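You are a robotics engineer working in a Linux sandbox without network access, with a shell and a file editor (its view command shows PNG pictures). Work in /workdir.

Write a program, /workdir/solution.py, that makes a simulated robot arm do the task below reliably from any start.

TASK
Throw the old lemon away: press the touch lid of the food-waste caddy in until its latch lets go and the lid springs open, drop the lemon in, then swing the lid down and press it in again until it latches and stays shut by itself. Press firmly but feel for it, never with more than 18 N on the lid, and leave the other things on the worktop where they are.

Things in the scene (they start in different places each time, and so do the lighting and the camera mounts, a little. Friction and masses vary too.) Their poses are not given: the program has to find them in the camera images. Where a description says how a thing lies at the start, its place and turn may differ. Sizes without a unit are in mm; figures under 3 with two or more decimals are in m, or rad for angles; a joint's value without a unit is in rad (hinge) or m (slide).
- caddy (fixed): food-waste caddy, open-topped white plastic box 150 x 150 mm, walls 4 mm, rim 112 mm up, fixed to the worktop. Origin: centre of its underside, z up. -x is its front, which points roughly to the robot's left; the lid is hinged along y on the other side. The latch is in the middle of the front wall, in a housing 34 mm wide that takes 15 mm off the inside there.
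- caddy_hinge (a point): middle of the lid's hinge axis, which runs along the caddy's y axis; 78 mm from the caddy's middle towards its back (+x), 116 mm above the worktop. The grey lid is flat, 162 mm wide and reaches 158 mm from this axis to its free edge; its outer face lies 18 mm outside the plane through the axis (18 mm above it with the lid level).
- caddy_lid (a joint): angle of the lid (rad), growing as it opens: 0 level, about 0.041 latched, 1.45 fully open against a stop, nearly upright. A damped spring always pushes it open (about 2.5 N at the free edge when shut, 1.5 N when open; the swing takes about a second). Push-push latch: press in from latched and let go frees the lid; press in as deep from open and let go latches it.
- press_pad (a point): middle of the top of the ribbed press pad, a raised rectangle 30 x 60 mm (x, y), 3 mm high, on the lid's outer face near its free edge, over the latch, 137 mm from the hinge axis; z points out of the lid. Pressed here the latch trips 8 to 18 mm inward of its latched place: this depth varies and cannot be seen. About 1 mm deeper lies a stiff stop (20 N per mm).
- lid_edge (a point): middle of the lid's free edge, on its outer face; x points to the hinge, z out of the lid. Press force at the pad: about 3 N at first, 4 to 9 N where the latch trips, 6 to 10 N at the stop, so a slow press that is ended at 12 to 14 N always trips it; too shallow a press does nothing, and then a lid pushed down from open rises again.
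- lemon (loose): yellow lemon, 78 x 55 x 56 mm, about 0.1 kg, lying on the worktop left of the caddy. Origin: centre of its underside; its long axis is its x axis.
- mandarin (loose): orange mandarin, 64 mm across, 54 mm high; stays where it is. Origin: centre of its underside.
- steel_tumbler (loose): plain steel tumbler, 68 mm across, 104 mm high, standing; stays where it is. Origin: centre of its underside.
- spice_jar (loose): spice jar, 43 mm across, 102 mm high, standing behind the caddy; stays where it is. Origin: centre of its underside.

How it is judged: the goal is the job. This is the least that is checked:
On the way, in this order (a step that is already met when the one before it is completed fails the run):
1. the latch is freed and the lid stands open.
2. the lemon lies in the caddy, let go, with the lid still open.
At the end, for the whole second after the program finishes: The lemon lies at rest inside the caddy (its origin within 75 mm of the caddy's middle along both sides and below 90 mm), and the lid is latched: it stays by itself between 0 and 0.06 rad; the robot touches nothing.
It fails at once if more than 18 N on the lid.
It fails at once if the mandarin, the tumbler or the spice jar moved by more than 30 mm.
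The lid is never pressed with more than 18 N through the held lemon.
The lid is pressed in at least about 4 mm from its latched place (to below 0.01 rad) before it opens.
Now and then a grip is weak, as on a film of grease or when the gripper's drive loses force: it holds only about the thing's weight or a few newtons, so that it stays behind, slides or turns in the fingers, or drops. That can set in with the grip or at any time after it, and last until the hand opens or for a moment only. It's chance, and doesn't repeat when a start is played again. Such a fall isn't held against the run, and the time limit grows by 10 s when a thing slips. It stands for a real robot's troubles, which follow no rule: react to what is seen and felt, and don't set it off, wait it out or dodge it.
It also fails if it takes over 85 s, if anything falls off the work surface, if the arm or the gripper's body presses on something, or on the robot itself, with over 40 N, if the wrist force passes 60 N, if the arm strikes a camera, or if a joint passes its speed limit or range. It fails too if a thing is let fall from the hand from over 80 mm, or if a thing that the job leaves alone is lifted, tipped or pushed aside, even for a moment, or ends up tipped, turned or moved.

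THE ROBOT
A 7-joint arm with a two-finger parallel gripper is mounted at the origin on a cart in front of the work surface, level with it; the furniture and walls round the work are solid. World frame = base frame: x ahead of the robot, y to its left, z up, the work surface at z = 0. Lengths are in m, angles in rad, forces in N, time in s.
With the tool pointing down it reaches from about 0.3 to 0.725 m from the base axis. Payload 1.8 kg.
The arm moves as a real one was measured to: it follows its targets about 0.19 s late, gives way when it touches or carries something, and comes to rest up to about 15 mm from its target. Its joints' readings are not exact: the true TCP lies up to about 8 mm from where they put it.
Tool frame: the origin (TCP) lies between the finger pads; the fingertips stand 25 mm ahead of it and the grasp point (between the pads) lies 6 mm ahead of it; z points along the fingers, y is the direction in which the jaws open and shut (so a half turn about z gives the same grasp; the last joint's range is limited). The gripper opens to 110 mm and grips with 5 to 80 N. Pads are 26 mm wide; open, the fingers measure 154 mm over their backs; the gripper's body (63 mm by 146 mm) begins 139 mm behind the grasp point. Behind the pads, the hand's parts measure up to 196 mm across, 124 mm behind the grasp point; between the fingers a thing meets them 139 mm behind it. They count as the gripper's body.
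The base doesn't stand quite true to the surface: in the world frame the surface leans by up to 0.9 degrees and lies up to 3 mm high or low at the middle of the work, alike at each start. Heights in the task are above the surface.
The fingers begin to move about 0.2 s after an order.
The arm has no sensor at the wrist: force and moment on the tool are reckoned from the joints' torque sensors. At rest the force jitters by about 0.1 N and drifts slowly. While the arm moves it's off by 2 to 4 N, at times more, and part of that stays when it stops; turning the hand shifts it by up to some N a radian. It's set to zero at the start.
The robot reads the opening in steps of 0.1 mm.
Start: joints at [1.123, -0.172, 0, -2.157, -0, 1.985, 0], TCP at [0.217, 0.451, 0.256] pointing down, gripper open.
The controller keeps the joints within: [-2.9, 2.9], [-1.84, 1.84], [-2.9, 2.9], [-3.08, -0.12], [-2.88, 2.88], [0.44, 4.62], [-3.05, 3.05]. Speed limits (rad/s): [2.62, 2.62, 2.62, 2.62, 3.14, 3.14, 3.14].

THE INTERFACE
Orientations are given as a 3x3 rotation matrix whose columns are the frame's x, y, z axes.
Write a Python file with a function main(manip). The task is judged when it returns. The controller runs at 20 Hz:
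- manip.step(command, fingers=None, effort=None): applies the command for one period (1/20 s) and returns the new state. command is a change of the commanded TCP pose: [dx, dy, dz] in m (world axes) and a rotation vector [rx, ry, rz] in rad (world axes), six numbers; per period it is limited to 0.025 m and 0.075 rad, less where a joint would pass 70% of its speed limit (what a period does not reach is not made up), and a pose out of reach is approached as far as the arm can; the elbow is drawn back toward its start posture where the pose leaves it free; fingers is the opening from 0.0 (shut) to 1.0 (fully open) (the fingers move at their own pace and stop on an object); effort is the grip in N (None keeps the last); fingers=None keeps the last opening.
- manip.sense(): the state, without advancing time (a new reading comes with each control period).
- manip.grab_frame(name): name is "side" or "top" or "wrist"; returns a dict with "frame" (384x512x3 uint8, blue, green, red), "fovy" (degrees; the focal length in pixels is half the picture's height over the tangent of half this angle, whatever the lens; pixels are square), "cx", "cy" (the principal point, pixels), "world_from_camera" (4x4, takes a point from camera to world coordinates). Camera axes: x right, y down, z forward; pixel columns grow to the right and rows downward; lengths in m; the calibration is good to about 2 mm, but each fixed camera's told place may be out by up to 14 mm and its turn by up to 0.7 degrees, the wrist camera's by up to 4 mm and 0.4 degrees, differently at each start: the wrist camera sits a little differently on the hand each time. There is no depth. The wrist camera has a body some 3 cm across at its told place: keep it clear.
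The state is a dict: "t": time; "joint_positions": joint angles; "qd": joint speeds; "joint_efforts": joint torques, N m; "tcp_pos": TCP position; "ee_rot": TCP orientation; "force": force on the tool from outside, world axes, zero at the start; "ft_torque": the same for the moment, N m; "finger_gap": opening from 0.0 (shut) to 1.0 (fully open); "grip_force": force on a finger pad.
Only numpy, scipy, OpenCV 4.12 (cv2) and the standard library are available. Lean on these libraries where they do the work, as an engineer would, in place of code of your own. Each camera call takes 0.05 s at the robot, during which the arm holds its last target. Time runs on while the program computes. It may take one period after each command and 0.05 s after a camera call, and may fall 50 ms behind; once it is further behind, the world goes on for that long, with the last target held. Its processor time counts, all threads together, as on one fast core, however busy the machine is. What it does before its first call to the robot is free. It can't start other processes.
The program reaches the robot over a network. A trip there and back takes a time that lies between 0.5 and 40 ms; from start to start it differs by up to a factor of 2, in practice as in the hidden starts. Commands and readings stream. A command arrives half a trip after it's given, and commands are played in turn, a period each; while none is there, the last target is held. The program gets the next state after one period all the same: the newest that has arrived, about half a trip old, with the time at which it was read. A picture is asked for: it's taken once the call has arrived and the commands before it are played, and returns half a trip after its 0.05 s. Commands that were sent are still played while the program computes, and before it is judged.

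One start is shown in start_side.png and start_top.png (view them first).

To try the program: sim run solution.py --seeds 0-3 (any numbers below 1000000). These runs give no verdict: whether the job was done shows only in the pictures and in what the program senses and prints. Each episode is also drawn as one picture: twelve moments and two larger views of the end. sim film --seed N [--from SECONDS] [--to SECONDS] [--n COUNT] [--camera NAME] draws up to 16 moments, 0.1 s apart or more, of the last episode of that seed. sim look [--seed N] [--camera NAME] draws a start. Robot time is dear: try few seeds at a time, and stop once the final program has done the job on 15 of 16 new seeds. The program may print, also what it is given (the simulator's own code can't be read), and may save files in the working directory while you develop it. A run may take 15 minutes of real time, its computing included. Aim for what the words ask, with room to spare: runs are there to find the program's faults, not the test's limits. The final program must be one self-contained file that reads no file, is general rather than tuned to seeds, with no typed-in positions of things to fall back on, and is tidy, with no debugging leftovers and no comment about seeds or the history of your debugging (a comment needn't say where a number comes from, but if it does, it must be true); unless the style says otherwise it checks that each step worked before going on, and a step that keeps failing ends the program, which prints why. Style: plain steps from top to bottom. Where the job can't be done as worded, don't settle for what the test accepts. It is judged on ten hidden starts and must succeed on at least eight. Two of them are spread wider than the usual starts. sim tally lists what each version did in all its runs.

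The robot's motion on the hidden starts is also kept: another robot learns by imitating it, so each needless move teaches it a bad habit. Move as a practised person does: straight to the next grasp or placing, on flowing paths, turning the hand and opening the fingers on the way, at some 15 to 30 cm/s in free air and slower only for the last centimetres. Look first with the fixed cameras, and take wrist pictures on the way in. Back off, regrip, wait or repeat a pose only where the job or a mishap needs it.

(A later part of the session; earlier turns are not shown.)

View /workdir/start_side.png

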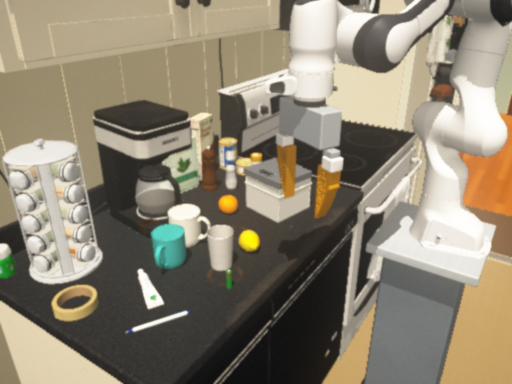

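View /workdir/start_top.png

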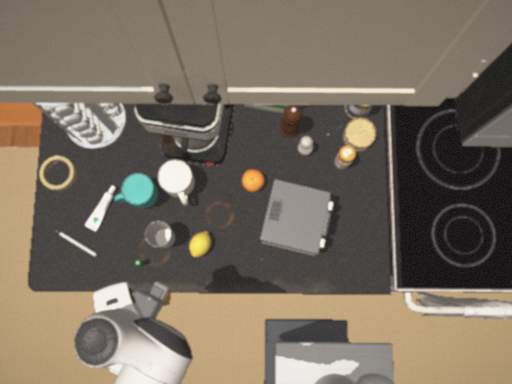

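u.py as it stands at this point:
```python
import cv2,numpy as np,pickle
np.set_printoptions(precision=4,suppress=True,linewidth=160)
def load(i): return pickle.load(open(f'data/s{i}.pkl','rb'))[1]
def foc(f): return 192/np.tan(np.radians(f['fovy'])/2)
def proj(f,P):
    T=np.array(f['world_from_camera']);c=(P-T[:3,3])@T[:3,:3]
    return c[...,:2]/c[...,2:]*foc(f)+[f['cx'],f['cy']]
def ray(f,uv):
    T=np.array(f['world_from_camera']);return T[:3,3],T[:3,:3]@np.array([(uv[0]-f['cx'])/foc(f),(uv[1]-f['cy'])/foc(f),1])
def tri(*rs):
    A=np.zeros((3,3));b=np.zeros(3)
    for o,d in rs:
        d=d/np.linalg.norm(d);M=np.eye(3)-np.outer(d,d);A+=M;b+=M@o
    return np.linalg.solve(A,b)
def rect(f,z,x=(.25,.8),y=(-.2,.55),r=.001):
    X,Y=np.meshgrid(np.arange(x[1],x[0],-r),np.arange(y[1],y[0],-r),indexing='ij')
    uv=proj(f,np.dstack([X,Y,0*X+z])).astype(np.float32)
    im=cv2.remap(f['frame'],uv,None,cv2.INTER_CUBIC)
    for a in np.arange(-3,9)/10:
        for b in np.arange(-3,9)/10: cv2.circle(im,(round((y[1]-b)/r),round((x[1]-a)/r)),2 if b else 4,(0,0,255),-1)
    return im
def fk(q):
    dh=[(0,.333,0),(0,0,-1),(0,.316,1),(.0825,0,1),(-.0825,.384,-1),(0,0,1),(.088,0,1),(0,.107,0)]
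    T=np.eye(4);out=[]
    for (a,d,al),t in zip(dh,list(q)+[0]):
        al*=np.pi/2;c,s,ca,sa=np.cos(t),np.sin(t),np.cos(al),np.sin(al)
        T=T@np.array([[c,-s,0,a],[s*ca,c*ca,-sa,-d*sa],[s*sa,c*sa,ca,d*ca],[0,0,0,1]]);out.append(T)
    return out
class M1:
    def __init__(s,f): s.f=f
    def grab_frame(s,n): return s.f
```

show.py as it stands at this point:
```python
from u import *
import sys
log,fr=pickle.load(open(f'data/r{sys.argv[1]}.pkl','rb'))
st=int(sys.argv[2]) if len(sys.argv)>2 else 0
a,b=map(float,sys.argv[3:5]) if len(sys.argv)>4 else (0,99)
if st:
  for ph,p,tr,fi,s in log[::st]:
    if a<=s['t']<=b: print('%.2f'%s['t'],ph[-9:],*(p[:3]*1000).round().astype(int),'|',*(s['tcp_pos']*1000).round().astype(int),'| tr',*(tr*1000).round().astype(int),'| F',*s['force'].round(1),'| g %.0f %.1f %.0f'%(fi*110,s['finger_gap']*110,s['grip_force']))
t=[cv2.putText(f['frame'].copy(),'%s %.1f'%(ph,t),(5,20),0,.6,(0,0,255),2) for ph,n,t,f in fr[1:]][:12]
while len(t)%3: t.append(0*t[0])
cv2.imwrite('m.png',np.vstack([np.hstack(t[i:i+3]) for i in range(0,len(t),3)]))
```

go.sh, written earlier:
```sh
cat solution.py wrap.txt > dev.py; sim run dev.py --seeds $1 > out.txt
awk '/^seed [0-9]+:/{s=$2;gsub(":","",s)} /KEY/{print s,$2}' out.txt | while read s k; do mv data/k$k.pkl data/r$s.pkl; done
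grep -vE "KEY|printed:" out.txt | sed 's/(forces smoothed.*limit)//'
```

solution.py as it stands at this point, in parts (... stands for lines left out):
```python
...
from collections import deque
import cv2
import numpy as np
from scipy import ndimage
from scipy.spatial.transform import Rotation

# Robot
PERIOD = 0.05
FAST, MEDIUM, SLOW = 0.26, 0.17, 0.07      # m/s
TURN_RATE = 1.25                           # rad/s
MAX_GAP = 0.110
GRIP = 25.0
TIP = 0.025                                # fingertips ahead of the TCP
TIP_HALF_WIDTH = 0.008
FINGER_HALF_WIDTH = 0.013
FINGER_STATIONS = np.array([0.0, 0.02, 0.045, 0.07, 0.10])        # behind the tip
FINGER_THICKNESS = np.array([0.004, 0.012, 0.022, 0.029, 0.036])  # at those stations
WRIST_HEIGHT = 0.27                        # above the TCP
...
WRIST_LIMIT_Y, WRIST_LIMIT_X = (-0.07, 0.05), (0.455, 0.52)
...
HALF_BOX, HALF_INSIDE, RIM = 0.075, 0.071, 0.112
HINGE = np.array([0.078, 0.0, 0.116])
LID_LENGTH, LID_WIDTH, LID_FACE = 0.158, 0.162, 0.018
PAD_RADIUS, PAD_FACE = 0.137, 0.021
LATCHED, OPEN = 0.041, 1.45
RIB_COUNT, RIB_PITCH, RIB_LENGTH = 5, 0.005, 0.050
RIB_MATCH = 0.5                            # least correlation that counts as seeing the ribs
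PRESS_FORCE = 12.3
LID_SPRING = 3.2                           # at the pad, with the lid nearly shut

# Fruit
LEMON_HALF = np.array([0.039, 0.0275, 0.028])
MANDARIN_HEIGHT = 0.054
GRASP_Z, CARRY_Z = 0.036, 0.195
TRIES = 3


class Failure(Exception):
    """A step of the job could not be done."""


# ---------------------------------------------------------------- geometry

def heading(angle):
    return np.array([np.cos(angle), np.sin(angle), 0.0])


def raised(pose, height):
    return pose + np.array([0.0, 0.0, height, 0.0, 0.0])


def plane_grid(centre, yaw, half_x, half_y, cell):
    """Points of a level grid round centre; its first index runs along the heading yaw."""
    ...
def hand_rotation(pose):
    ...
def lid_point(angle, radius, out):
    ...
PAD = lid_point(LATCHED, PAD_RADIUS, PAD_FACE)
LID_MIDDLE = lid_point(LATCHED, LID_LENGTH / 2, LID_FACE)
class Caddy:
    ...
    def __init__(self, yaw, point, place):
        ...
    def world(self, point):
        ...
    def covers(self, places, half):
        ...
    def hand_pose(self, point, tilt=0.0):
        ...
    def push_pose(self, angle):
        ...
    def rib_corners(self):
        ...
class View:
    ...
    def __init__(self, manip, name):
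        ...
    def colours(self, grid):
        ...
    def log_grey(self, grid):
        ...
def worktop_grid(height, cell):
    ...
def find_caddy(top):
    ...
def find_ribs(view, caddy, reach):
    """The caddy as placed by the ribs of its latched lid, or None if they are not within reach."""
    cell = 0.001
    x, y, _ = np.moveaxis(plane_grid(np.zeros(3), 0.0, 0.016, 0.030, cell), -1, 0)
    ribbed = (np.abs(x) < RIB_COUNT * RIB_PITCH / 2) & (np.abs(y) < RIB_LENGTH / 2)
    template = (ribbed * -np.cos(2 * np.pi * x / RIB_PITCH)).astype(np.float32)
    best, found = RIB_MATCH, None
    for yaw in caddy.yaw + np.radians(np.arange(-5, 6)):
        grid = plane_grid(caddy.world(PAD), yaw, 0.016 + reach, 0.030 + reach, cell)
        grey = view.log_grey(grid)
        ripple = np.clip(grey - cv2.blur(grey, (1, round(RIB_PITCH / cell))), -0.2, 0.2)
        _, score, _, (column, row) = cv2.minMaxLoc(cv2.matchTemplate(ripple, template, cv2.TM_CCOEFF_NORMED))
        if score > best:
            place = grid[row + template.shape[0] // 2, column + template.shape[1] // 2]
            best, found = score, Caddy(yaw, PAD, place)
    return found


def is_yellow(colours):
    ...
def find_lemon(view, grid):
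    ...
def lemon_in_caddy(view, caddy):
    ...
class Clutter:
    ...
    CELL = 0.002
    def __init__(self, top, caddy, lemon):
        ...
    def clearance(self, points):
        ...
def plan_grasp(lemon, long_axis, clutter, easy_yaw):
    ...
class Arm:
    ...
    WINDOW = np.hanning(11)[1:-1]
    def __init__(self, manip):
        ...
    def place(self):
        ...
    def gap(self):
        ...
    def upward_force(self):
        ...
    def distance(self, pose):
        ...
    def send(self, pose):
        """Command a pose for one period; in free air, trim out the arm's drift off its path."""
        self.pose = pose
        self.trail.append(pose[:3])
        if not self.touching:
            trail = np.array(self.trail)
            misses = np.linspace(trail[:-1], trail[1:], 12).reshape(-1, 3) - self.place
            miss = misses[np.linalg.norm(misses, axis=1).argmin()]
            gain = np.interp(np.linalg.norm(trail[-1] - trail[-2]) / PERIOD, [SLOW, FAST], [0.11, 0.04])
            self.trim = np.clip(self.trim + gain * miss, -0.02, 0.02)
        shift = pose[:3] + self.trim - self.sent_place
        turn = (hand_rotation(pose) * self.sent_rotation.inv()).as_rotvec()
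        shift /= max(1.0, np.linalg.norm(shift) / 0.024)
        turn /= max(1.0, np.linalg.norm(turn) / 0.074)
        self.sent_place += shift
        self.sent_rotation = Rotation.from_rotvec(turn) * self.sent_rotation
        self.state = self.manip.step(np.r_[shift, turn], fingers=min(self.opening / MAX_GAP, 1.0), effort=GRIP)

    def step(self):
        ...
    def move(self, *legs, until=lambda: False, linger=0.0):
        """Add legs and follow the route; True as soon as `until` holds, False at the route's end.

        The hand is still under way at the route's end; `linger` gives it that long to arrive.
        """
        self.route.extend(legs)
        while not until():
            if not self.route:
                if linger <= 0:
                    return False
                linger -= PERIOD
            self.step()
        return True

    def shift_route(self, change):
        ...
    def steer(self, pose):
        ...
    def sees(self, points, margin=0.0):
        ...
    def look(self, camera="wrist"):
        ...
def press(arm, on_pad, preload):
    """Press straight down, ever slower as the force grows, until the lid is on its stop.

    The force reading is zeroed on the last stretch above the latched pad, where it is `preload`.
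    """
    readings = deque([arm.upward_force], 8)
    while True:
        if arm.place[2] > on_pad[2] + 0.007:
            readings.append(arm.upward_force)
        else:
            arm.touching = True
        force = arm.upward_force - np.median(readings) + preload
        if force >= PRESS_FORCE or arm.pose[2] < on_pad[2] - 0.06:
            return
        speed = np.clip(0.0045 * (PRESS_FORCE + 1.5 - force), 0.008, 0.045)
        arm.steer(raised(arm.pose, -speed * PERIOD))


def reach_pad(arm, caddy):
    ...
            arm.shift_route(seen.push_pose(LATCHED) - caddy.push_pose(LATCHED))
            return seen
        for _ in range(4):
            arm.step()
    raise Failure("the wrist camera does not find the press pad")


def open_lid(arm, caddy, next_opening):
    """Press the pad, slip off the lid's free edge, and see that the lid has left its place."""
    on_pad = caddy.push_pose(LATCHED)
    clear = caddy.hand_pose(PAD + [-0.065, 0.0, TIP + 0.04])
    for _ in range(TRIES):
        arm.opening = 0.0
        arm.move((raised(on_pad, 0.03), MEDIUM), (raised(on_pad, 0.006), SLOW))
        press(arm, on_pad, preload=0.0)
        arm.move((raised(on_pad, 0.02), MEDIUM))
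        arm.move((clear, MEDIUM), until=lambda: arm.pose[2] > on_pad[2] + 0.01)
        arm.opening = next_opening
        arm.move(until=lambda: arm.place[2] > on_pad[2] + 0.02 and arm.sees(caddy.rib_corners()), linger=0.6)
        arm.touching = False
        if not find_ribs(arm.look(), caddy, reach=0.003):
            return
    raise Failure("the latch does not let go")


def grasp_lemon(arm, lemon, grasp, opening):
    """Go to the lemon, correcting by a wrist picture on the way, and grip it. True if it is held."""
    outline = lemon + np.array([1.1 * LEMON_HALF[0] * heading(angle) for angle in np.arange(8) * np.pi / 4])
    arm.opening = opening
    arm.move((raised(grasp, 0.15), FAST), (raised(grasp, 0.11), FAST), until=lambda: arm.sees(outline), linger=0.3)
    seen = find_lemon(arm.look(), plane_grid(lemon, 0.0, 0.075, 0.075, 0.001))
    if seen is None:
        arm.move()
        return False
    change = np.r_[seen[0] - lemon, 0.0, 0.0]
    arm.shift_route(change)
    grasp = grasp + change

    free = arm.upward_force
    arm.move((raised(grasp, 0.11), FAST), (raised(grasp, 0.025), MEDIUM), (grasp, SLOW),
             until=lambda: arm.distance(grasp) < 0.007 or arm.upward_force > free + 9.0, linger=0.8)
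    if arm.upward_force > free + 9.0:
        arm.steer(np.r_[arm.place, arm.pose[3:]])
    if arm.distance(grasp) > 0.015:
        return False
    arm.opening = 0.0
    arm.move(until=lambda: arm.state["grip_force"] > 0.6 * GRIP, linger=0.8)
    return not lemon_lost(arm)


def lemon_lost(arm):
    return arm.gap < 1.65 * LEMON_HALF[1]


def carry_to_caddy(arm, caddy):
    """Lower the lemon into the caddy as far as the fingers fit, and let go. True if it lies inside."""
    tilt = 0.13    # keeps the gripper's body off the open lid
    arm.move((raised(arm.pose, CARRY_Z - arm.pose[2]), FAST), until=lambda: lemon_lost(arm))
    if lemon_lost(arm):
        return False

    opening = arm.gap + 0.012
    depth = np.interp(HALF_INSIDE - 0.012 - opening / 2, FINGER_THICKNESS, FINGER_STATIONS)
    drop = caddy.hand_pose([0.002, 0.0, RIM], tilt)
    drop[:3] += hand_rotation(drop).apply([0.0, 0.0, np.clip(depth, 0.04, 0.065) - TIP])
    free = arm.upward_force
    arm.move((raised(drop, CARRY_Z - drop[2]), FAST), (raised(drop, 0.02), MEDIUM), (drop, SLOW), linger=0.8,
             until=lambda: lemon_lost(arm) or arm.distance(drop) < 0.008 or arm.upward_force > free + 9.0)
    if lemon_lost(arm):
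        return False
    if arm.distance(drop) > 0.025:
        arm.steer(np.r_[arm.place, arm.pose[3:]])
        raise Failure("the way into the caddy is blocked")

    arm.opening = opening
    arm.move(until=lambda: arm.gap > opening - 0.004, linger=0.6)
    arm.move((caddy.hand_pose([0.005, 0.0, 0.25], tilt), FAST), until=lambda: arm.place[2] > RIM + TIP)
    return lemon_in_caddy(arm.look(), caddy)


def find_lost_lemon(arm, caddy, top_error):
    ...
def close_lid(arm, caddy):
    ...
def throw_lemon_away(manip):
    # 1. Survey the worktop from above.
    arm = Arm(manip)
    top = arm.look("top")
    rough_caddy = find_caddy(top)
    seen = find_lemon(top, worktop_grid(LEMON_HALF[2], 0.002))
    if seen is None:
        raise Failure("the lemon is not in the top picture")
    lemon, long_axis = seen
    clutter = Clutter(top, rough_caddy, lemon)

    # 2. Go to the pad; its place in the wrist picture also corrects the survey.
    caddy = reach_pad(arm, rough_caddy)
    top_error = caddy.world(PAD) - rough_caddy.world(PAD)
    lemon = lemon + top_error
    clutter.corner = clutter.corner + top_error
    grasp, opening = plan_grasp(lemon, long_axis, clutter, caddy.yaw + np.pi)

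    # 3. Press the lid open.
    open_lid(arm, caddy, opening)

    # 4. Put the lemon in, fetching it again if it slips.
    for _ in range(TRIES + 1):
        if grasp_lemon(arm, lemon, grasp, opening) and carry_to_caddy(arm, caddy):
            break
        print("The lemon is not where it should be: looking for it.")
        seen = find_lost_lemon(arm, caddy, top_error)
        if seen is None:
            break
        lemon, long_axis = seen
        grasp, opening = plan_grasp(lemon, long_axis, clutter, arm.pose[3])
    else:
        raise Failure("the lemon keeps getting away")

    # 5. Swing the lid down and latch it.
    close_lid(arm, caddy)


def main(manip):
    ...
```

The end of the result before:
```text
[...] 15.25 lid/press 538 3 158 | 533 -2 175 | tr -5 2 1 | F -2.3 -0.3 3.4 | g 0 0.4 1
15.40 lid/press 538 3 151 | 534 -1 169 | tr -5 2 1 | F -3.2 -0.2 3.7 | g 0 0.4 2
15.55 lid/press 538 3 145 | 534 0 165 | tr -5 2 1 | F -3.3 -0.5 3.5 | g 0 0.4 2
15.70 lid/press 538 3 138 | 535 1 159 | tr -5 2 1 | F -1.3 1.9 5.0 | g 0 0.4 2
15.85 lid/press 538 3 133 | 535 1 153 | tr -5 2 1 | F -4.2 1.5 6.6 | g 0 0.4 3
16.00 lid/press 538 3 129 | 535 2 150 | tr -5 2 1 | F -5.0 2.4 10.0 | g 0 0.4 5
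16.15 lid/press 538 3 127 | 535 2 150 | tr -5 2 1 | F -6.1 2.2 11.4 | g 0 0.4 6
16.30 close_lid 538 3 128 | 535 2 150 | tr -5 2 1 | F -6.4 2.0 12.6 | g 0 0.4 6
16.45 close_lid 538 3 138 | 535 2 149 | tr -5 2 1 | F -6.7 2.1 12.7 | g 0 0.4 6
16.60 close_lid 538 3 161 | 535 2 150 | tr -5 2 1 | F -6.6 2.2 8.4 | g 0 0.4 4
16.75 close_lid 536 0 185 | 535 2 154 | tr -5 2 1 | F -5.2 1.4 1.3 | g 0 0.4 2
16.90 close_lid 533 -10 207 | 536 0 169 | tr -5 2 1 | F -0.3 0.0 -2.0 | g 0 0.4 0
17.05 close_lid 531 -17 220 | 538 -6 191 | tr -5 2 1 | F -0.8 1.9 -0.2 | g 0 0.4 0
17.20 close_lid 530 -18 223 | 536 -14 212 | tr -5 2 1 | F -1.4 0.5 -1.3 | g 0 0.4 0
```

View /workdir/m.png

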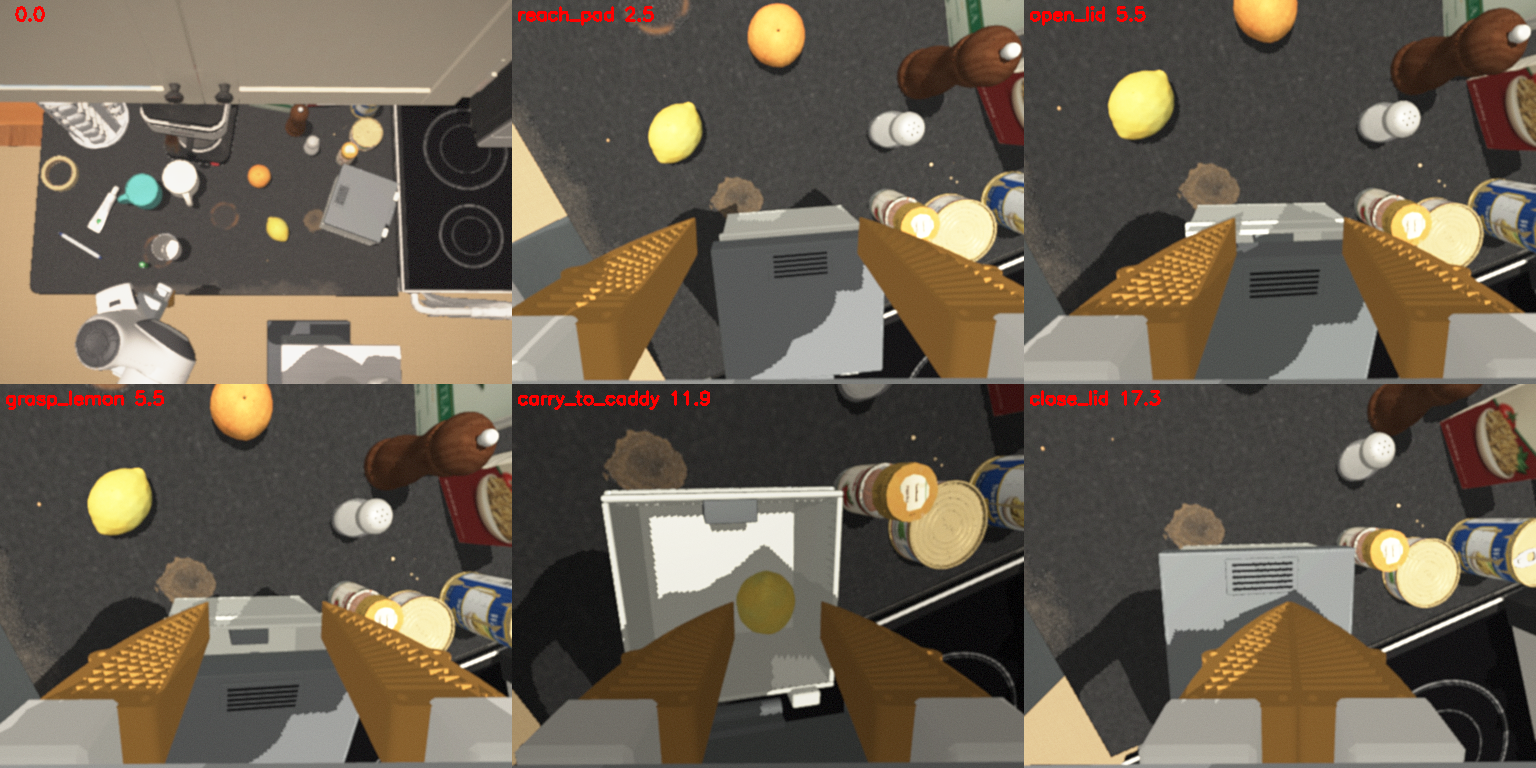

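```bash
cd /workdir; python3 - <<'E'
s=open('solution.py').read()
def rep(a,b):
    global s
    assert s.count(a)==1,a
    s=s.replace(a,b)
rep("1.65 * LEMON_HALF[1]","1.3 * LEMON_HALF[1]")
rep("arm.gap + 0.012","arm.gap + 0.015")
rep("PRESS_FORCE = 12.3","PRESS_FORCE = 12.0")
rep('''        arm.steer(raised(arm.pose, -speed * PERIOD))''','''        # Under load the arm gives way outwards, which would drag the fingertips over the pad.
        way = [0.0, 0.0, -1.0] - (0.3 * outwards(arm.place) if force > LID_SPRING + 1 else np.zeros(3))
        arm.steer(arm.pose + np.r_[way * speed * PERIOD, 0.0, 0.0])''')
rep('''def raised(''','''def outwards(place):
    """The level direction away from the robot's base."""
    return heading(np.arctan2(place[1], place[0]))


def raised(''')
rep('''        shift = pose[:3] + self.trim - self.sent_place''','''        # The arm swings outwards as it rises and inwards as it sinks.
        swing = RISE_SWING * (self.trail[-1][2] - self.trail[-2][2]) / PERIOD * outwards(pose)
        shift = pose[:3] + self.trim - swing - self.sent_place''')
rep('''MAX_GAP = 0.110''','''RISE_SWING = 0.035                         # m per m/s
MAX_GAP = 0.110''')
rep("def open_lid(arm, caddy, next_opening):","def open_lid(arm, caddy, next_pose, next_opening):")
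rep('''slip off the lid's free edge, and see that the lid has left its place."""''','''slip off the lid's free edge, and see the lid rise while moving on."""''')
rep('''        arm.move(until=lambda: arm.place[2] > on_pad[2] + 0.02 and arm.sees(caddy.rib_corners()), linger=0.6)
''','''        arm.move((next_pose, FAST), until=lambda: arm.place[2] > on_pad[2] + 0.025 and arm.sees(caddy.rib_corners()))
        arm.route.clear()
''')
rep("open_lid(arm, caddy, opening)","open_lid(arm, caddy, raised(grasp, HOVER), opening)")
rep("GRASP_Z, CARRY_Z = 0.036, 0.195","GRASP_Z, CARRY_Z = 0.036, 0.195\nHOVER = 0.15                               # above the grasp")
rep('''    arm.move((raised(grasp, 0.15), FAST), (raised(grasp, 0.11), FAST), until=lambda: arm.sees(outline), linger=0.3)''','''    arm.move((raised(grasp, HOVER), FAST), (raised(grasp, 0.08), MEDIUM), linger=0.3,
             until=lambda: np.linalg.norm((arm.place - lemon)[:2]) < 0.09 and arm.sees(outline))''')
rep('''        arm.move()
        return False''','''        return False''')
rep("arm.move((raised(grasp, 0.11), FAST), (raised(grasp, 0.025), MEDIUM)","arm.move((raised(grasp, 0.025), MEDIUM)")
open('solution.py','w').write(s)
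E
cat > summ.py <<'E'
from u import *
import sys,solution as S
src=open('solution.py').read().replace('''PAD, place)
    return found''','''PAD, place)
    return found,best''');Q={};exec(src,Q);Q['RIB_MATCH']=-1
T=[]
for sd in sys.argv[1:]:
    log,fr=pickle.load(open(f'data/r{sd}.pkl','rb'))
    V=[(f[0],S.View(M1(f[3]),'')) for f in fr];c0=S.find_caddy(V[1][1])
    c,b=Q['find_ribs']([v for p,v in V if p=='reach_pad'][-1],c0,.04)
    o=[f'{sd}: n{len(V)} ribs {b:.2f} err',((c.origin-c0.origin)*1000)[:2].round(),round(np.degrees(c.yaw-c0.yaw))]
    o+=['open',[round(Q['find_ribs'](v,c,.003)[1],2) for p,v in V if p=='open_lid'],'shut',[(round(r[1],2),round(1000*np.linalg.norm(r[0].world(S.PAD)-c.world(S.PAD)))) for r in [Q['find_ribs'](v,c,.008) for p,v in V if p=='close_lid']]]
    l0=S.find_lemon(V[1][1],S.worktop_grid(.028,.002))[0]+c.world(S.PAD)-c0.world(S.PAD)
    G=[l for l in log if l[0]=='grasp_lemon']
    if G:
      o+=['lem',((G[-1][1][:2]-l0[:2])*1000).round(),'dev %.0f'%max([0]+[1000*np.linalg.norm(l[4]['tcp_pos'][:2]-G[-1][1][:2]) for l in G if l[4]['tcp_pos'][2]<.11])]
    C=[l[4] for l in log if l[0]=='carry_to_caddy' and l[3]==0]
    if C:o+=['gap %.0f-%.0f'%(C[0]['finger_gap']*110,C[-1]['finger_gap']*110),'minG %.0f'%min(s['grip_force'] for s in C)]
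    for ph in('open_lid/press','close_lid/press'):
        P=[l[4] for l in log if l[0]==ph]
        if P:
          z=np.array([s['tcp_pos'][2] for s in P]);F=np.array([s['force'][2] for s in P]);o+=['| tare %.1f zmin %.0f'%(np.median(F[z>.1746][-8:]),z.min()*1000)]
    print(*o)
    for ph in('grasp_lemon','carry_to_caddy','close_lid'):
        v=[v for p,v in V if p==ph];T.append(cv2.putText(cv2.resize(v[-1].image if v else 0*V[0][1].image,(256,192),interpolation=cv2.INTER_AREA),sd,(5,20),0,.6,(0,0,255),2))
while len(T)%6:T.append(0*T[0])
cv2.imwrite('m.png',np.vstack([np.hstack(T[i:i+6]) for i in range(0,len(T),6)]))
E
bash go.sh 1,2,14,17; python3 summ.py 1 2 14 17
```

View /workdir/m.png

```text
seed 1: ran (17.43 s)
  peaks : {'wrist_N': 14.34, 'joint_speed': 0.31}
    Done: the lemon is in the caddy and the lid is latched.
seed 2: ran (19.77 s, 0.06 s of it while the program computed)
  peaks : {'wrist_N': 12.89, 'joint_speed': 0.24}
    Done: the lemon is in the caddy and the lid is latched.
seed 14: ran (18.23 s)
  peaks : {'wrist_N': 12.26, 'joint_speed': 0.44}
    Done: the lemon is in the caddy and the lid is latched.
seed 17: ran (19.32 s, 0.06 s of it while the program computed)
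  peaks : {'wrist_N': 12.8, 'joint_speed': 0.26}
    Done: the lemon is in the caddy and the lid is latched.
seed 1 drawn, picture: /workdir/pics/film_30_1.png
seed 2 drawn, picture: /workdir/pics/film_30_2.png
seed 14 drawn, picture: /workdir/pics/film_30_14.png
seed 17 drawn, picture: /workdir/pics/film_30_17.png
4 run
1: n7 ribs 0.86 err [ 12. -24.] 2 open [0.3] shut [(0.8, 2)] lem [ 3. -1.] dev 7 gap 51-51 minG 25 | tare 0.9 zmin 154 | tare 3.4 zmin 153
2: n7 ribs 0.86 err [ -7. -13.] 1 open [0.21] shut [(0.87, 2)] lem [1. 0.] dev 11 gap 63-63 minG 24 | tare 0.9 zmin 148 | tare 3.6 zmin 147
14: n7 ribs 0.91 err [  6. -19.] 0 open [0.15] shut [(0.79, 2)] lem [ 2. -2.] dev 4 gap 54-54 minG 25 | tare -0.0 zmin 154 | tare 1.9 zmin 154
17: n7 ribs 0.90 err [ 22. -17.] 1 open [0.4] shut [(0.93, 2)] lem [-0.  7.] dev 6 gap 52-49 minG 24 | tare 1.1 zmin 150 | tare 3.3 zmin 149
```

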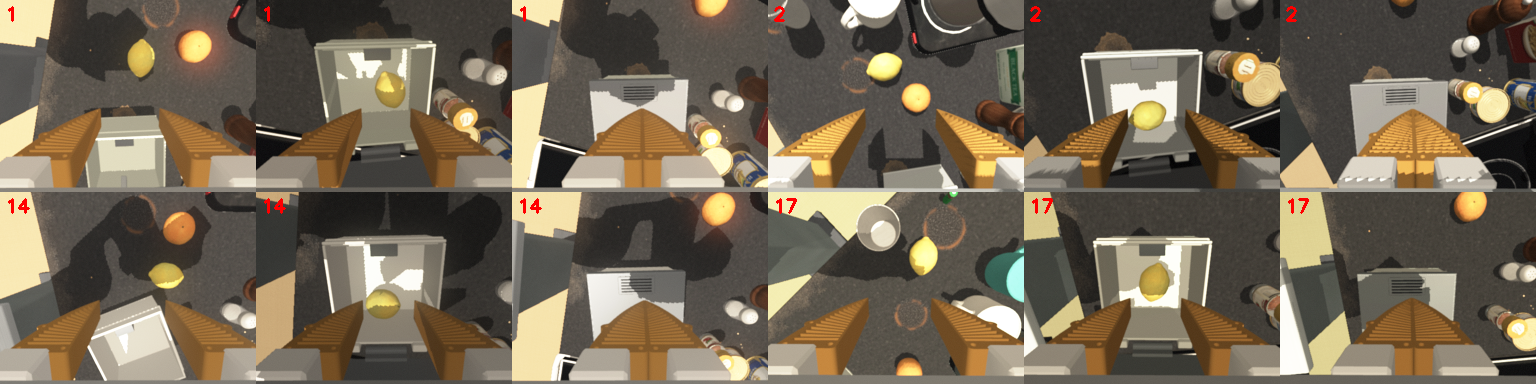

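View /workdir/pics/film_30_2.png

View /workdir/pics/film_30_14.png

```bash
cd /workdir; python3 show.py 2 3 2.3 16.5; python3 show.py 1 2 2 5.5
```

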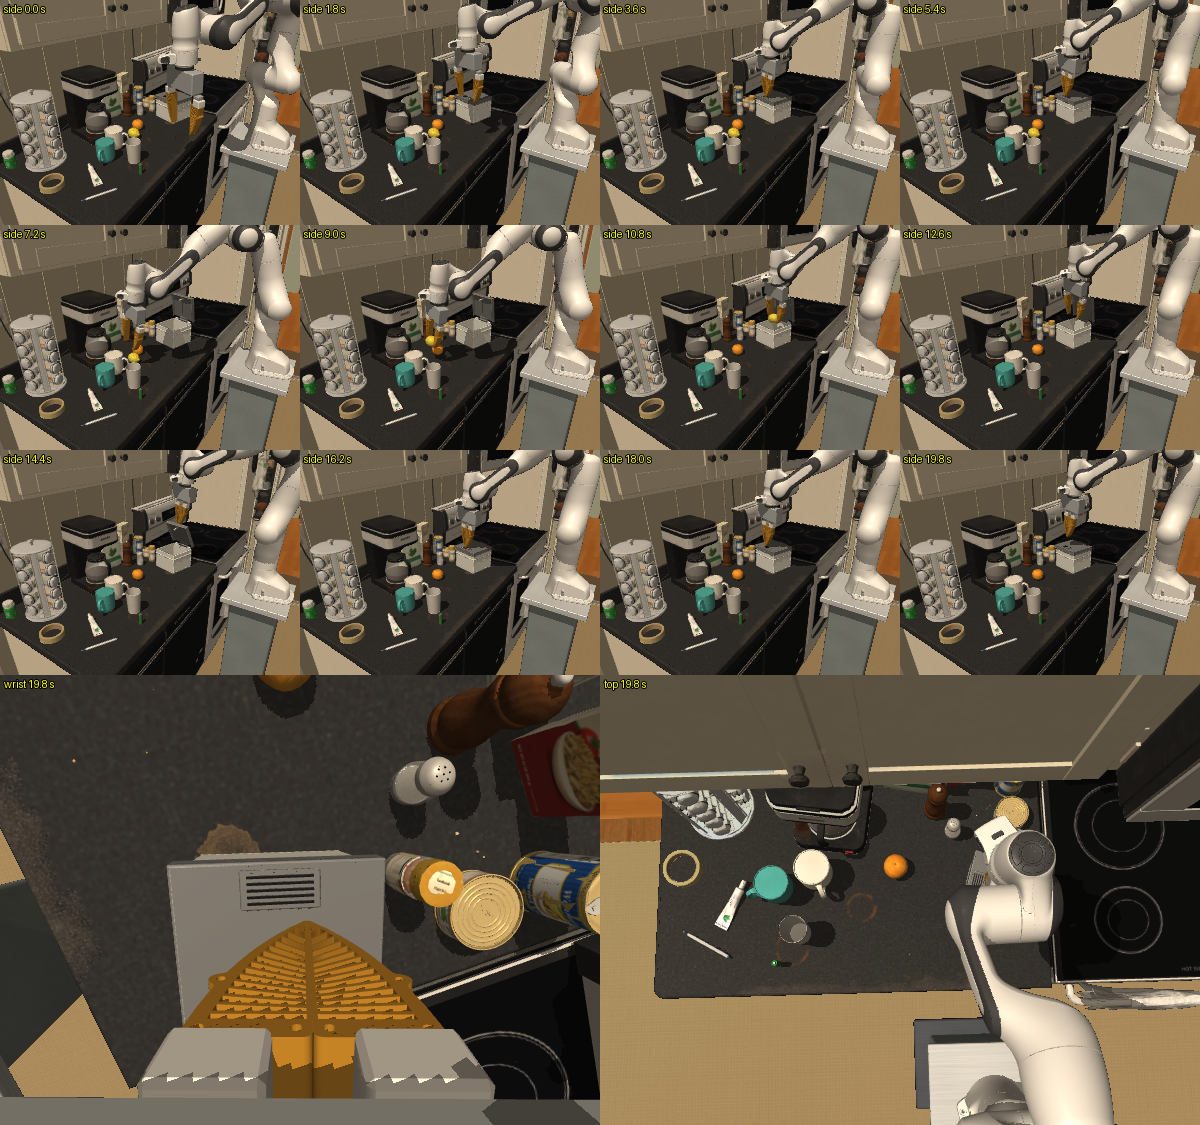

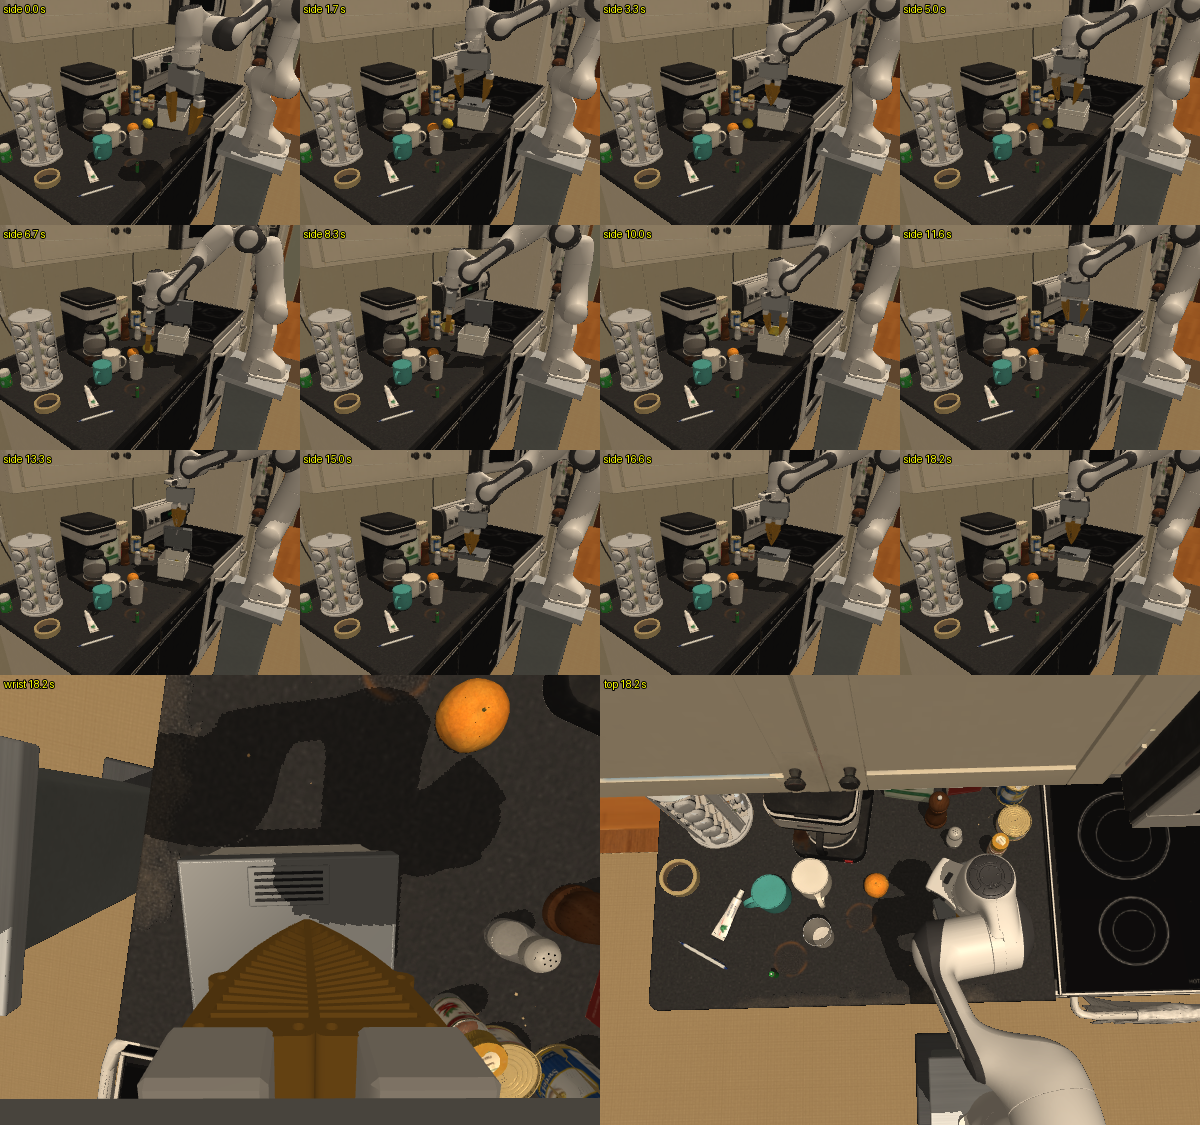

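```text
2.36 reach_pad 543 73 234 | 508 105 242 | tr 1 1 -1 | F 0.4 -0.7 -0.1 | g 110 110.0 0
2.59 open_lid 544 51 222 | 544 67 234 | tr 2 2 -1 | F 0.3 -0.9 0.4 | g 0 110.0 0
2.74 open_lid 537 34 207 | 549 54 228 | tr 1 2 -2 | F 1.8 1.1 1.5 | g 0 106.9 0
2.89 open_lid 533 26 193 | 548 39 216 | tr 0 3 -2 | F 0.1 0.8 0.0 | g 0 54.5 0
3.04 lid/press 532 25 183 | 542 26 198 | tr -3 4 -2 | F 0.1 -1.7 0.7 | g 0 4.9 0
3.19 lid/press 532 25 177 | 535 22 185 | tr -5 5 -2 | F 0.6 -1.4 0.9 | g 0 0.4 0
3.34 lid/press 532 25 170 | 531 25 177 | tr -5 6 -2 | F 1.8 -1.2 1.6 | g 0 0.4 0
3.49 lid/press 532 25 163 | 529 28 172 | tr -5 5 -2 | F 1.0 -1.6 1.5 | g 0 0.4 0
3.64 lid/press 532 25 156 | 528 29 167 | tr -5 5 -2 | F 0.7 -0.8 3.8 | g 0 0.4 1
3.79 lid/press 532 25 150 | 529 29 163 | tr -5 5 -2 | F -0.7 -0.5 5.2 | g 0 0.4 1
3.94 lid/press 530 25 144 | 529 30 159 | tr -5 5 -2 | F -0.6 0.4 6.5 | g 0 0.4 2
4.09 lid/press 529 25 138 | 529 30 155 | tr -5 5 -2 | F 0.7 -0.3 7.8 | g 0 0.4 3
4.24 lid/press 527 25 134 | 529 31 152 | tr -5 5 -2 | F -0.4 0.2 9.1 | g 0 0.4 3
4.39 lid/press 526 25 131 | 529 31 150 | tr -5 5 -2 | F 1.7 0.2 9.9 | g 0 0.4 4
4.54 lid/press 525 25 128 | 529 31 148 | tr -5 5 -2 | F 0.9 0.7 12.7 | g 0 0.4 5
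4.69 open_lid 525 25 128 | 529 31 148 | tr -5 5 -2 | F 1.3 1.1 13.4 | g 0 0.4 5
4.84 open_lid 526 25 134 | 529 31 148 | tr -5 5 -2 | F 1.4 1.4 13.4 | g 0 0.4 5
4.99 open_lid 528 25 153 | 529 31 149 | tr -5 5 -2 | F 1.1 1.3 11.6 | g 0 0.4 5
5.14 open_lid 531 26 176 | 529 31 152 | tr -5 5 -2 | F -0.2 -0.6 5.3 | g 0 0.4 3
5.29 open_lid 535 36 190 | 529 30 163 | tr -5 5 -2 | F -0.6 -0.6 -0.2 | g 96 0.4 1
5.44 open_lid 541 56 198 | 530 34 179 | tr -5 5 -2 | F -1.2 -0.8 -0.4 | g 96 3.5 0
5.59 open_lid 548 82 204 | 535 49 192 | tr -5 5 -2 | F -0.5 -1.4 -0.8 | g 96 55.9 0
5.83 asp_lemon 553 114 205 | 544 87 204 | tr -5 5 -2 | F -0.3 -0.8 1.9 | g 96 95.9 0
5.97 asp_lemon 556 152 202 | 545 108 205 | tr -4 5 -2 | F -0.6 -2.3 0.5 | g 96 96.3 0
6.12 asp_lemon 559 191 199 | 546 139 204 | tr -3 5 -2 | F -0.0 -2.8 0.8 | g 96 96.3 0
6.28 asp_lemon 562 230 196 | 546 179 201 | tr -2 5 -2 | F 0.5 -2.8 -0.8 | g 96 96.3 0
6.42 asp_lemon 565 268 193 | 549 219 198 | tr -1 5 -2 | F -0.1 -1.3 0.2 | g 96 96.3 0
6.65 asp_lemon 567 298 185 | 554 273 193 | tr 1 5 -2 | F -0.0 1.0 0.5 | g 96 96.3 0
6.80 asp_lemon 568 307 164 | 558 294 188 | tr 4 5 -3 | F 0.5 -1.6 0.5 | g 96 96.3 0
6.95 asp_lemon 568 308 139 | 566 308 175 | tr 5 4 -3 | F -0.6 0.3 2.5 | g 96 96.3 0
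7.10 asp_lemon 569 308 114 | 571 313 151 | tr 5 3 -3 | F -1.4 -0.7 1.4 | g 96 96.3 0
7.25 asp_lemon 569 308 88 | 577 313 124 | tr 4 2 -3 | F -1.4 -0.5 1.4 | g 96 96.3 0
7.40 asp_lemon 569 308 67 | 579 312 97 | tr 2 1 -3 | F 0.2 0.5 1.3 | g 96 96.3 0
7.55 asp_lemon 569 308 54 | 577 311 73 | tr -1 0 -3 | F -1.0 -1.3 1.1 | g 96 96.3 0
7.70 asp_lemon 569 308 44 | 572 309 55 | tr -3 -1 -3 | F 0.6 -0.9 -0.8 | g 96 96.3 0
7.85 asp_lemon 569 308 40 | 569 308 44 | tr -4 -2 -3 | F -0.2 0.0 0.4 | g 96 96.3 0
8.00 asp_lemon 569 308 40 | 566 307 39 | tr -3 -1 -3 | F 0.8 -1.3 1.0 | g 0 96.3 0
8.15 asp_lemon 569 308 40 | 566 306 38 | tr -2 -1 -3 | F 0.8 -0.3 1.7 | g 0 79.4 0
8.30 _to_caddy 569 308 41 | 566 306 38 | tr -1 0 -2 | F -0.2 0.1 0.9 | g 0 63.1 24
8.45 _to_caddy 569 308 57 | 566 306 38 | tr -1 0 -1 | F 0.2 -0.2 0.4 | g 0 63.1 24
8.60 _to_caddy 569 308 92 | 568 307 41 | tr 0 0 -1 | F -0.2 -1.3 -3.3 | g 0 63.1 24
8.75 _to_caddy 569 308 131 | 571 307 61 | tr 0 0 -1 | F 0.8 -1.2 -4.8 | g 0 63.1 24
8.90 _to_caddy 569 306 168 | 571 305 100 | tr -1 1 -1 | F 1.2 -0.7 -3.1 | g 0 63.1 24
9.05 _to_caddy 566 291 191 | 572 303 146 | tr -1 1 -1 | F 0.3 -0.2 -0.7 | g 0 63.1 24
9.20 _to_caddy 561 256 195 | 570 297 181 | tr -1 2 -1 | F -1.0 1.0 -0.7 | g 0 63.1 24
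9.35 _to_caddy 555 218 195 | 569 275 195 | tr -2 2 -1 | F -0.0 2.6 1.5 | g 0 63.1 24
9.50 _to_caddy 549 179 195 | 570 238 194 | tr -3 2 -1 | F 0.3 0.5 -0.8 | g 0 63.1 24
9.65 _to_caddy 543 141 195 | 567 195 189 | tr -4 2 -1 | F 1.6 -0.2 -0.3 | g 0 63.1 24
9.80 _to_caddy 537 102 195 | 559 154 188 | tr -6 3 0 | F -0.5 0.1 -1.7 | g 0 63.1 24
9.95 _to_caddy 531 64 195 | 550 116 189 | tr -7 3 1 | F 0.5 1.3 -1.0 | g 0 63.1 24
10.10 _to_caddy 525 25 195 | 541 80 191 | tr -9 3 2 | F 1.1 -0.1 -1.8 | g 0 63.1 24
10.25 _to_caddy 519 -11 193 | 533 42 192 | tr -10 3 2 | F 0.0 -0.4 -1.9 | g 0 63.1 24
10.40 _to_caddy 516 -31 181 | 527 4 192 | tr -11 3 3 | F -0.0 0.1 -0.2 | g 0 63.1 24
10.55 _to_caddy 516 -34 157 | 520 -24 187 | tr -12 3 3 | F -0.1 -1.6 0.7 | g 0 63.1 24
10.70 _to_caddy 516 -34 133 | 515 -33 171 | tr -12 3 4 | F 1.7 -0.2 0.7 | g 0 63.1 24
10.85 _to_caddy 516 -34 114 | 510 -30 148 | tr -11 3 4 | F -0.7 -1.5 -0.2 | g 0 63.1 24
11.00 _to_caddy 516 -34 103 | 507 -28 125 | tr -9 2 4 | F 0.2 -1.0 -0.6 | g 0 63.1 24
11.15 _to_caddy 516 -34 98 | 506 -29 110 | tr -6 0 4 | F -0.0 1.1 -0.9 | g 0 63.1 24
11.30 _to_caddy 516 -34 97 | 507 -31 102 | tr -3 -1 4 | F 0.2 0.4 0.9 | g 0 63.1 24
11.45 _to_caddy 516 -34 97 | 508 -33 99 | tr 0 -2 4 | F -1.0 -0.7 0.1 | g 0 63.1 24
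11.60 _to_caddy 516 -34 97 | 509 -34 99 | tr 3 -2 3 | F -1.2 -0.0 -0.5 | g 78 63.1 24
11.75 _to_caddy 516 -34 97 | 511 -34 100 | tr 5 -2 3 | F -0.0 -0.6 -0.2 | g 78 66.1 1
11.90 _to_caddy 516 -34 97 | 514 -34 101 | tr 6 -2 2 | F -0.2 -0.5 0.8 | g 78 77.5 0
12.05 _to_caddy 516 -34 107 | 516 -34 101 | tr 6 -2 1 | F 0.5 -0.8 0.6 | g 78 78.0 0
12.20 _to_caddy 515 -34 136 | 518 -34 102 | tr 6 -2 1 | F -0.3 -0.7 -1.0 | g 78 78.0 0
12.35 _to_caddy 515 -34 175 | 520 -34 114 | tr 6 -2 1 | F 1.2 -0.5 -2.6 | g 78 78.0 0
12.58 close_lid 514 -35 214 | 520 -37 171 | tr 5 -2 1 | F -0.1 -1.2 -1.2 | g 0 78.0 0
12.73 close_lid 513 -36 251 | 520 -38 206 | tr 4 -1 1 | F 1.2 -0.1 -0.8 | g 0 78.0 0
12.88 close_lid 511 -43 287 | 516 -40 235 | tr 4 -1 1 | F 0.5 0.8 -2.1 | g 0 42.7 0
13.03 close_lid 505 -61 316 | 515 -44 269 | tr 3 0 1 | F 0.8 1.4 -2.6 | g 0 2.8 0
13.18 close_lid 498 -86 327 | 514 -55 304 | tr 3 1 2 | F -0.4 1.2 -0.4 | g 0 0.4 0
13.33 close_lid 491 -110 326 | 508 -77 325 | tr 1 1 2 | F 0.3 0.2 0.8 | g 0 0.4 0
13.48 close_lid 485 -128 314 | 500 -104 330 | tr 0 2 1 | F -0.2 0.9 1.5 | g 0 0.4 0
13.63 close_lid 483 -135 293 | 493 -126 324 | tr -2 2 1 | F 1.9 0.5 1.8 | g 0 0.4 0
13.78 close_lid 485 -129 278 | 487 -138 308 | tr -2 2 1 | F 1.1 -1.1 0.8 | g 0 0.4 0
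13.93 close_lid 491 -110 275 | 486 -136 288 | tr -2 2 1 | F 0.8 -1.5 -0.5 | g 0 0.4 0
14.08 close_lid 498 -86 274 | 490 -122 276 | tr -2 2 1 | F -0.1 -1.9 -0.1 | g 0 0.4 0
14.23 close_lid 505 -62 268 | 496 -105 273 | tr -2 2 1 | F -1.7 -3.6 -0.2 | g 0 0.4 1
14.38 close_lid 512 -40 259 | 503 -83 270 | tr -2 2 1 | F -0.4 -4.3 0.6 | g 0 0.4 1
14.53 close_lid 518 -19 245 | 508 -59 266 | tr -2 2 1 | F -1.2 -4.0 0.8 | g 0 0.4 1
14.68 close_lid 524 -2 227 | 513 -37 256 | tr -2 2 1 | F -0.0 -4.5 1.1 | g 0 0.4 1
14.83 close_lid 528 11 210 | 519 -18 240 | tr -2 2 1 | F -1.2 -4.1 2.5 | g 0 0.4 1
14.98 close_lid 530 20 198 | 524 -3 222 | tr -2 2 1 | F -0.6 -2.2 2.8 | g 0 0.4 1
15.13 close_lid 532 25 189 | 527 8 206 | tr -2 2 1 | F -0.8 -2.5 2.1 | g 0 0.4 1
15.28 lid/press 532 25 181 | 528 14 195 | tr -2 2 1 | F 0.2 -1.7 2.0 | g 0 0.4 1
15.43 lid/press 532 25 175 | 529 17 188 | tr -2 2 1 | F 0.4 -1.3 3.5 | g 0 0.4 1
15.58 lid/press 531 25 168 | 530 18 183 | tr -2 2 1 | F -1.7 -0.1 4.1 | g 0 0.4 1
15.73 lid/press 531 25 162 | 531 20 178 | tr -2 2 1 | F -0.8 -1.1 3.6 | g 0 0.4 1
15.88 lid/press 531 25 155 | 531 21 173 | tr -2 2 1 | F -0.9 1.4 4.5 | g 0 0.4 2
16.03 lid/press 529 25 149 | 531 22 167 | tr -2 2 1 | F -1.8 0.7 6.5 | g 0 0.4 2
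16.18 lid/press 528 25 144 | 532 23 162 | tr -2 2 1 | F 0.7 0.8 5.2 | g 0 0.4 2
16.33 lid/press 527 25 138 | 532 24 157 | tr -2 2 1 | F 0.3 1.0 5.6 | g 0 0.4 2
16.48 lid/press 525 25 132 | 532 24 154 | tr -2 2 1 | F 1.1 0.8 7.1 | g 0 0.4 3
2.15 open_lid 480 94 229 | 456 113 239 | tr -2 -1 0 | F 2.2 4.2 -0.5 | g 0 110.0 0
2.25 open_lid 485 79 222 | 467 98 235 | tr 0 0 -1 | F 3.4 5.4 0.6 | g 0 110.0 0
2.35 open_lid 490 65 216 | 475 87 230 | tr 1 0 -1 | F 3.1 5.5 0.0 | g 0 105.2 0
2.45 open_lid 494 53 210 | 481 76 224 | tr 2 1 -1 | F 2.4 6.0 0.1 | g 0 71.4 0
2.55 open_lid 497 46 202 | 486 64 216 | tr 2 1 -2 | F 2.4 5.4 0.4 | g 0 30.5 0
2.65 open_lid 498 44 193 | 491 53 209 | tr 3 1 -2 | F 2.4 4.7 1.1 | g 0 4.1 0
2.75 open_lid 498 44 185 | 496 45 202 | tr 4 2 -1 | F 2.7 4.3 -0.3 | g 0 0.5 0
2.85 lid/press 498 44 181 | 499 41 195 | tr 4 2 -2 | F 2.4 4.1 1.0 | g 0 0.4 0
2.95 lid/press 498 44 176 | 501 40 188 | tr 3 3 -2 | F 1.2 4.1 0.9 | g 0 0.4 0
3.05 lid/press 498 44 172 | 502 42 183 | tr 3 4 -2 | F 3.2 4.4 1.4 | g 0 0.4 0
3.15 lid/press 498 44 167 | 502 44 178 | tr 2 4 -2 | F 3.1 5.3 0.8 | g 0 0.4 0
3.25 lid/press 498 44 163 | 502 45 173 | tr 1 4 -2 | F 3.9 4.7 0.3 | g 0 0.4 0
3.35 lid/press 498 44 158 | 501 46 169 | tr 1 4 -2 | F 2.0 4.3 0.9 | g 0 0.4 0
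3.45 lid/press 498 44 154 | 501 46 165 | tr 1 4 -2 | F 1.7 5.4 3.8 | g 0 0.4 1
3.55 lid/press 498 44 149 | 500 46 163 | tr 1 4 -2 | F 3.4 6.1 3.4 | g 0 0.4 1
3.65 lid/press 498 44 145 | 500 47 161 | tr 1 4 -2 | F 2.2 5.2 4.1 | g 0 0.4 2
3.75 lid/press 498 44 140 | 500 47 158 | tr 1 4 -2 | F 2.0 5.7 4.6 | g 0 0.4 3
3.85 lid/press 498 44 136 | 500 47 155 | tr 1 4 -2 | F 0.9 6.1 6.0 | g 0 0.4 3
3.95 lid/press 497 44 134 | 500 48 154 | tr 1 4 -2 | F -0.9 5.2 12.0 | g 0 0.4 6
4.05 lid/press 497 44 133 | 500 47 154 | tr 1 4 -2 | F -1.7 5.6 13.5 | g 0 0.4 7
4.15 open_lid 497 44 133 | 500 48 154 | tr 1 4 -2 | F -1.5 5.6 14.0 | g 0 0.4 7
4.25 open_lid 497 44 139 | 500 47 154 | tr 1 4 -2 | F -1.6 5.6 13.6 | g 0 0.4 7
4.35 open_lid 497 44 150 | 500 48 154 | tr 1 4 -2 | F -2.3 6.0 12.1 | g 0 0.4 6
4.45 open_lid 497 44 166 | 500 47 155 | tr 1 4 -2 | F -1.1 4.9 5.6 | g 0 0.4 3
4.55 open_lid 497 47 180 | 500 47 157 | tr 1 4 -2 | F 0.6 4.5 1.7 | g 0 0.4 2
4.65 open_lid 494 55 189 | 500 47 163 | tr 1 4 -2 | F 1.9 2.3 0.2 | g 79 0.4 1
4.75 open_lid 490 68 195 | 500 49 172 | tr 1 4 -2 | F 3.1 3.7 -0.4 | g 79 0.4 0
4.85 open_lid 485 83 200 | 499 56 181 | tr 1 4 -2 | F 3.8 1.7 1.3 | g 79 20.3 0
4.95 open_lid 481 100 203 | 497 69 189 | tr 1 4 -2 | F 3.5 1.8 -0.6 | g 79 59.3 0
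5.05 open_lid 480 120 203 | 493 84 194 | tr 1 4 -2 | F 2.3 3.6 0.6 | g 79 76.6 0
5.22 asp_lemon 481 144 199 | 488 113 199 | tr 0 4 -1 | F 3.3 5.5 0.4 | g 79 79.0 0
5.39 asp_lemon 483 169 193 | 484 139 199 | tr -1 4 -1 | F 2.6 2.7 0.7 | g 79 79.0 0
5.49 asp_lemon 485 189 185 | 483 154 197 | tr -1 4 -1 | F 2.3 2.7 0.1 | g 79 79.0 0
```

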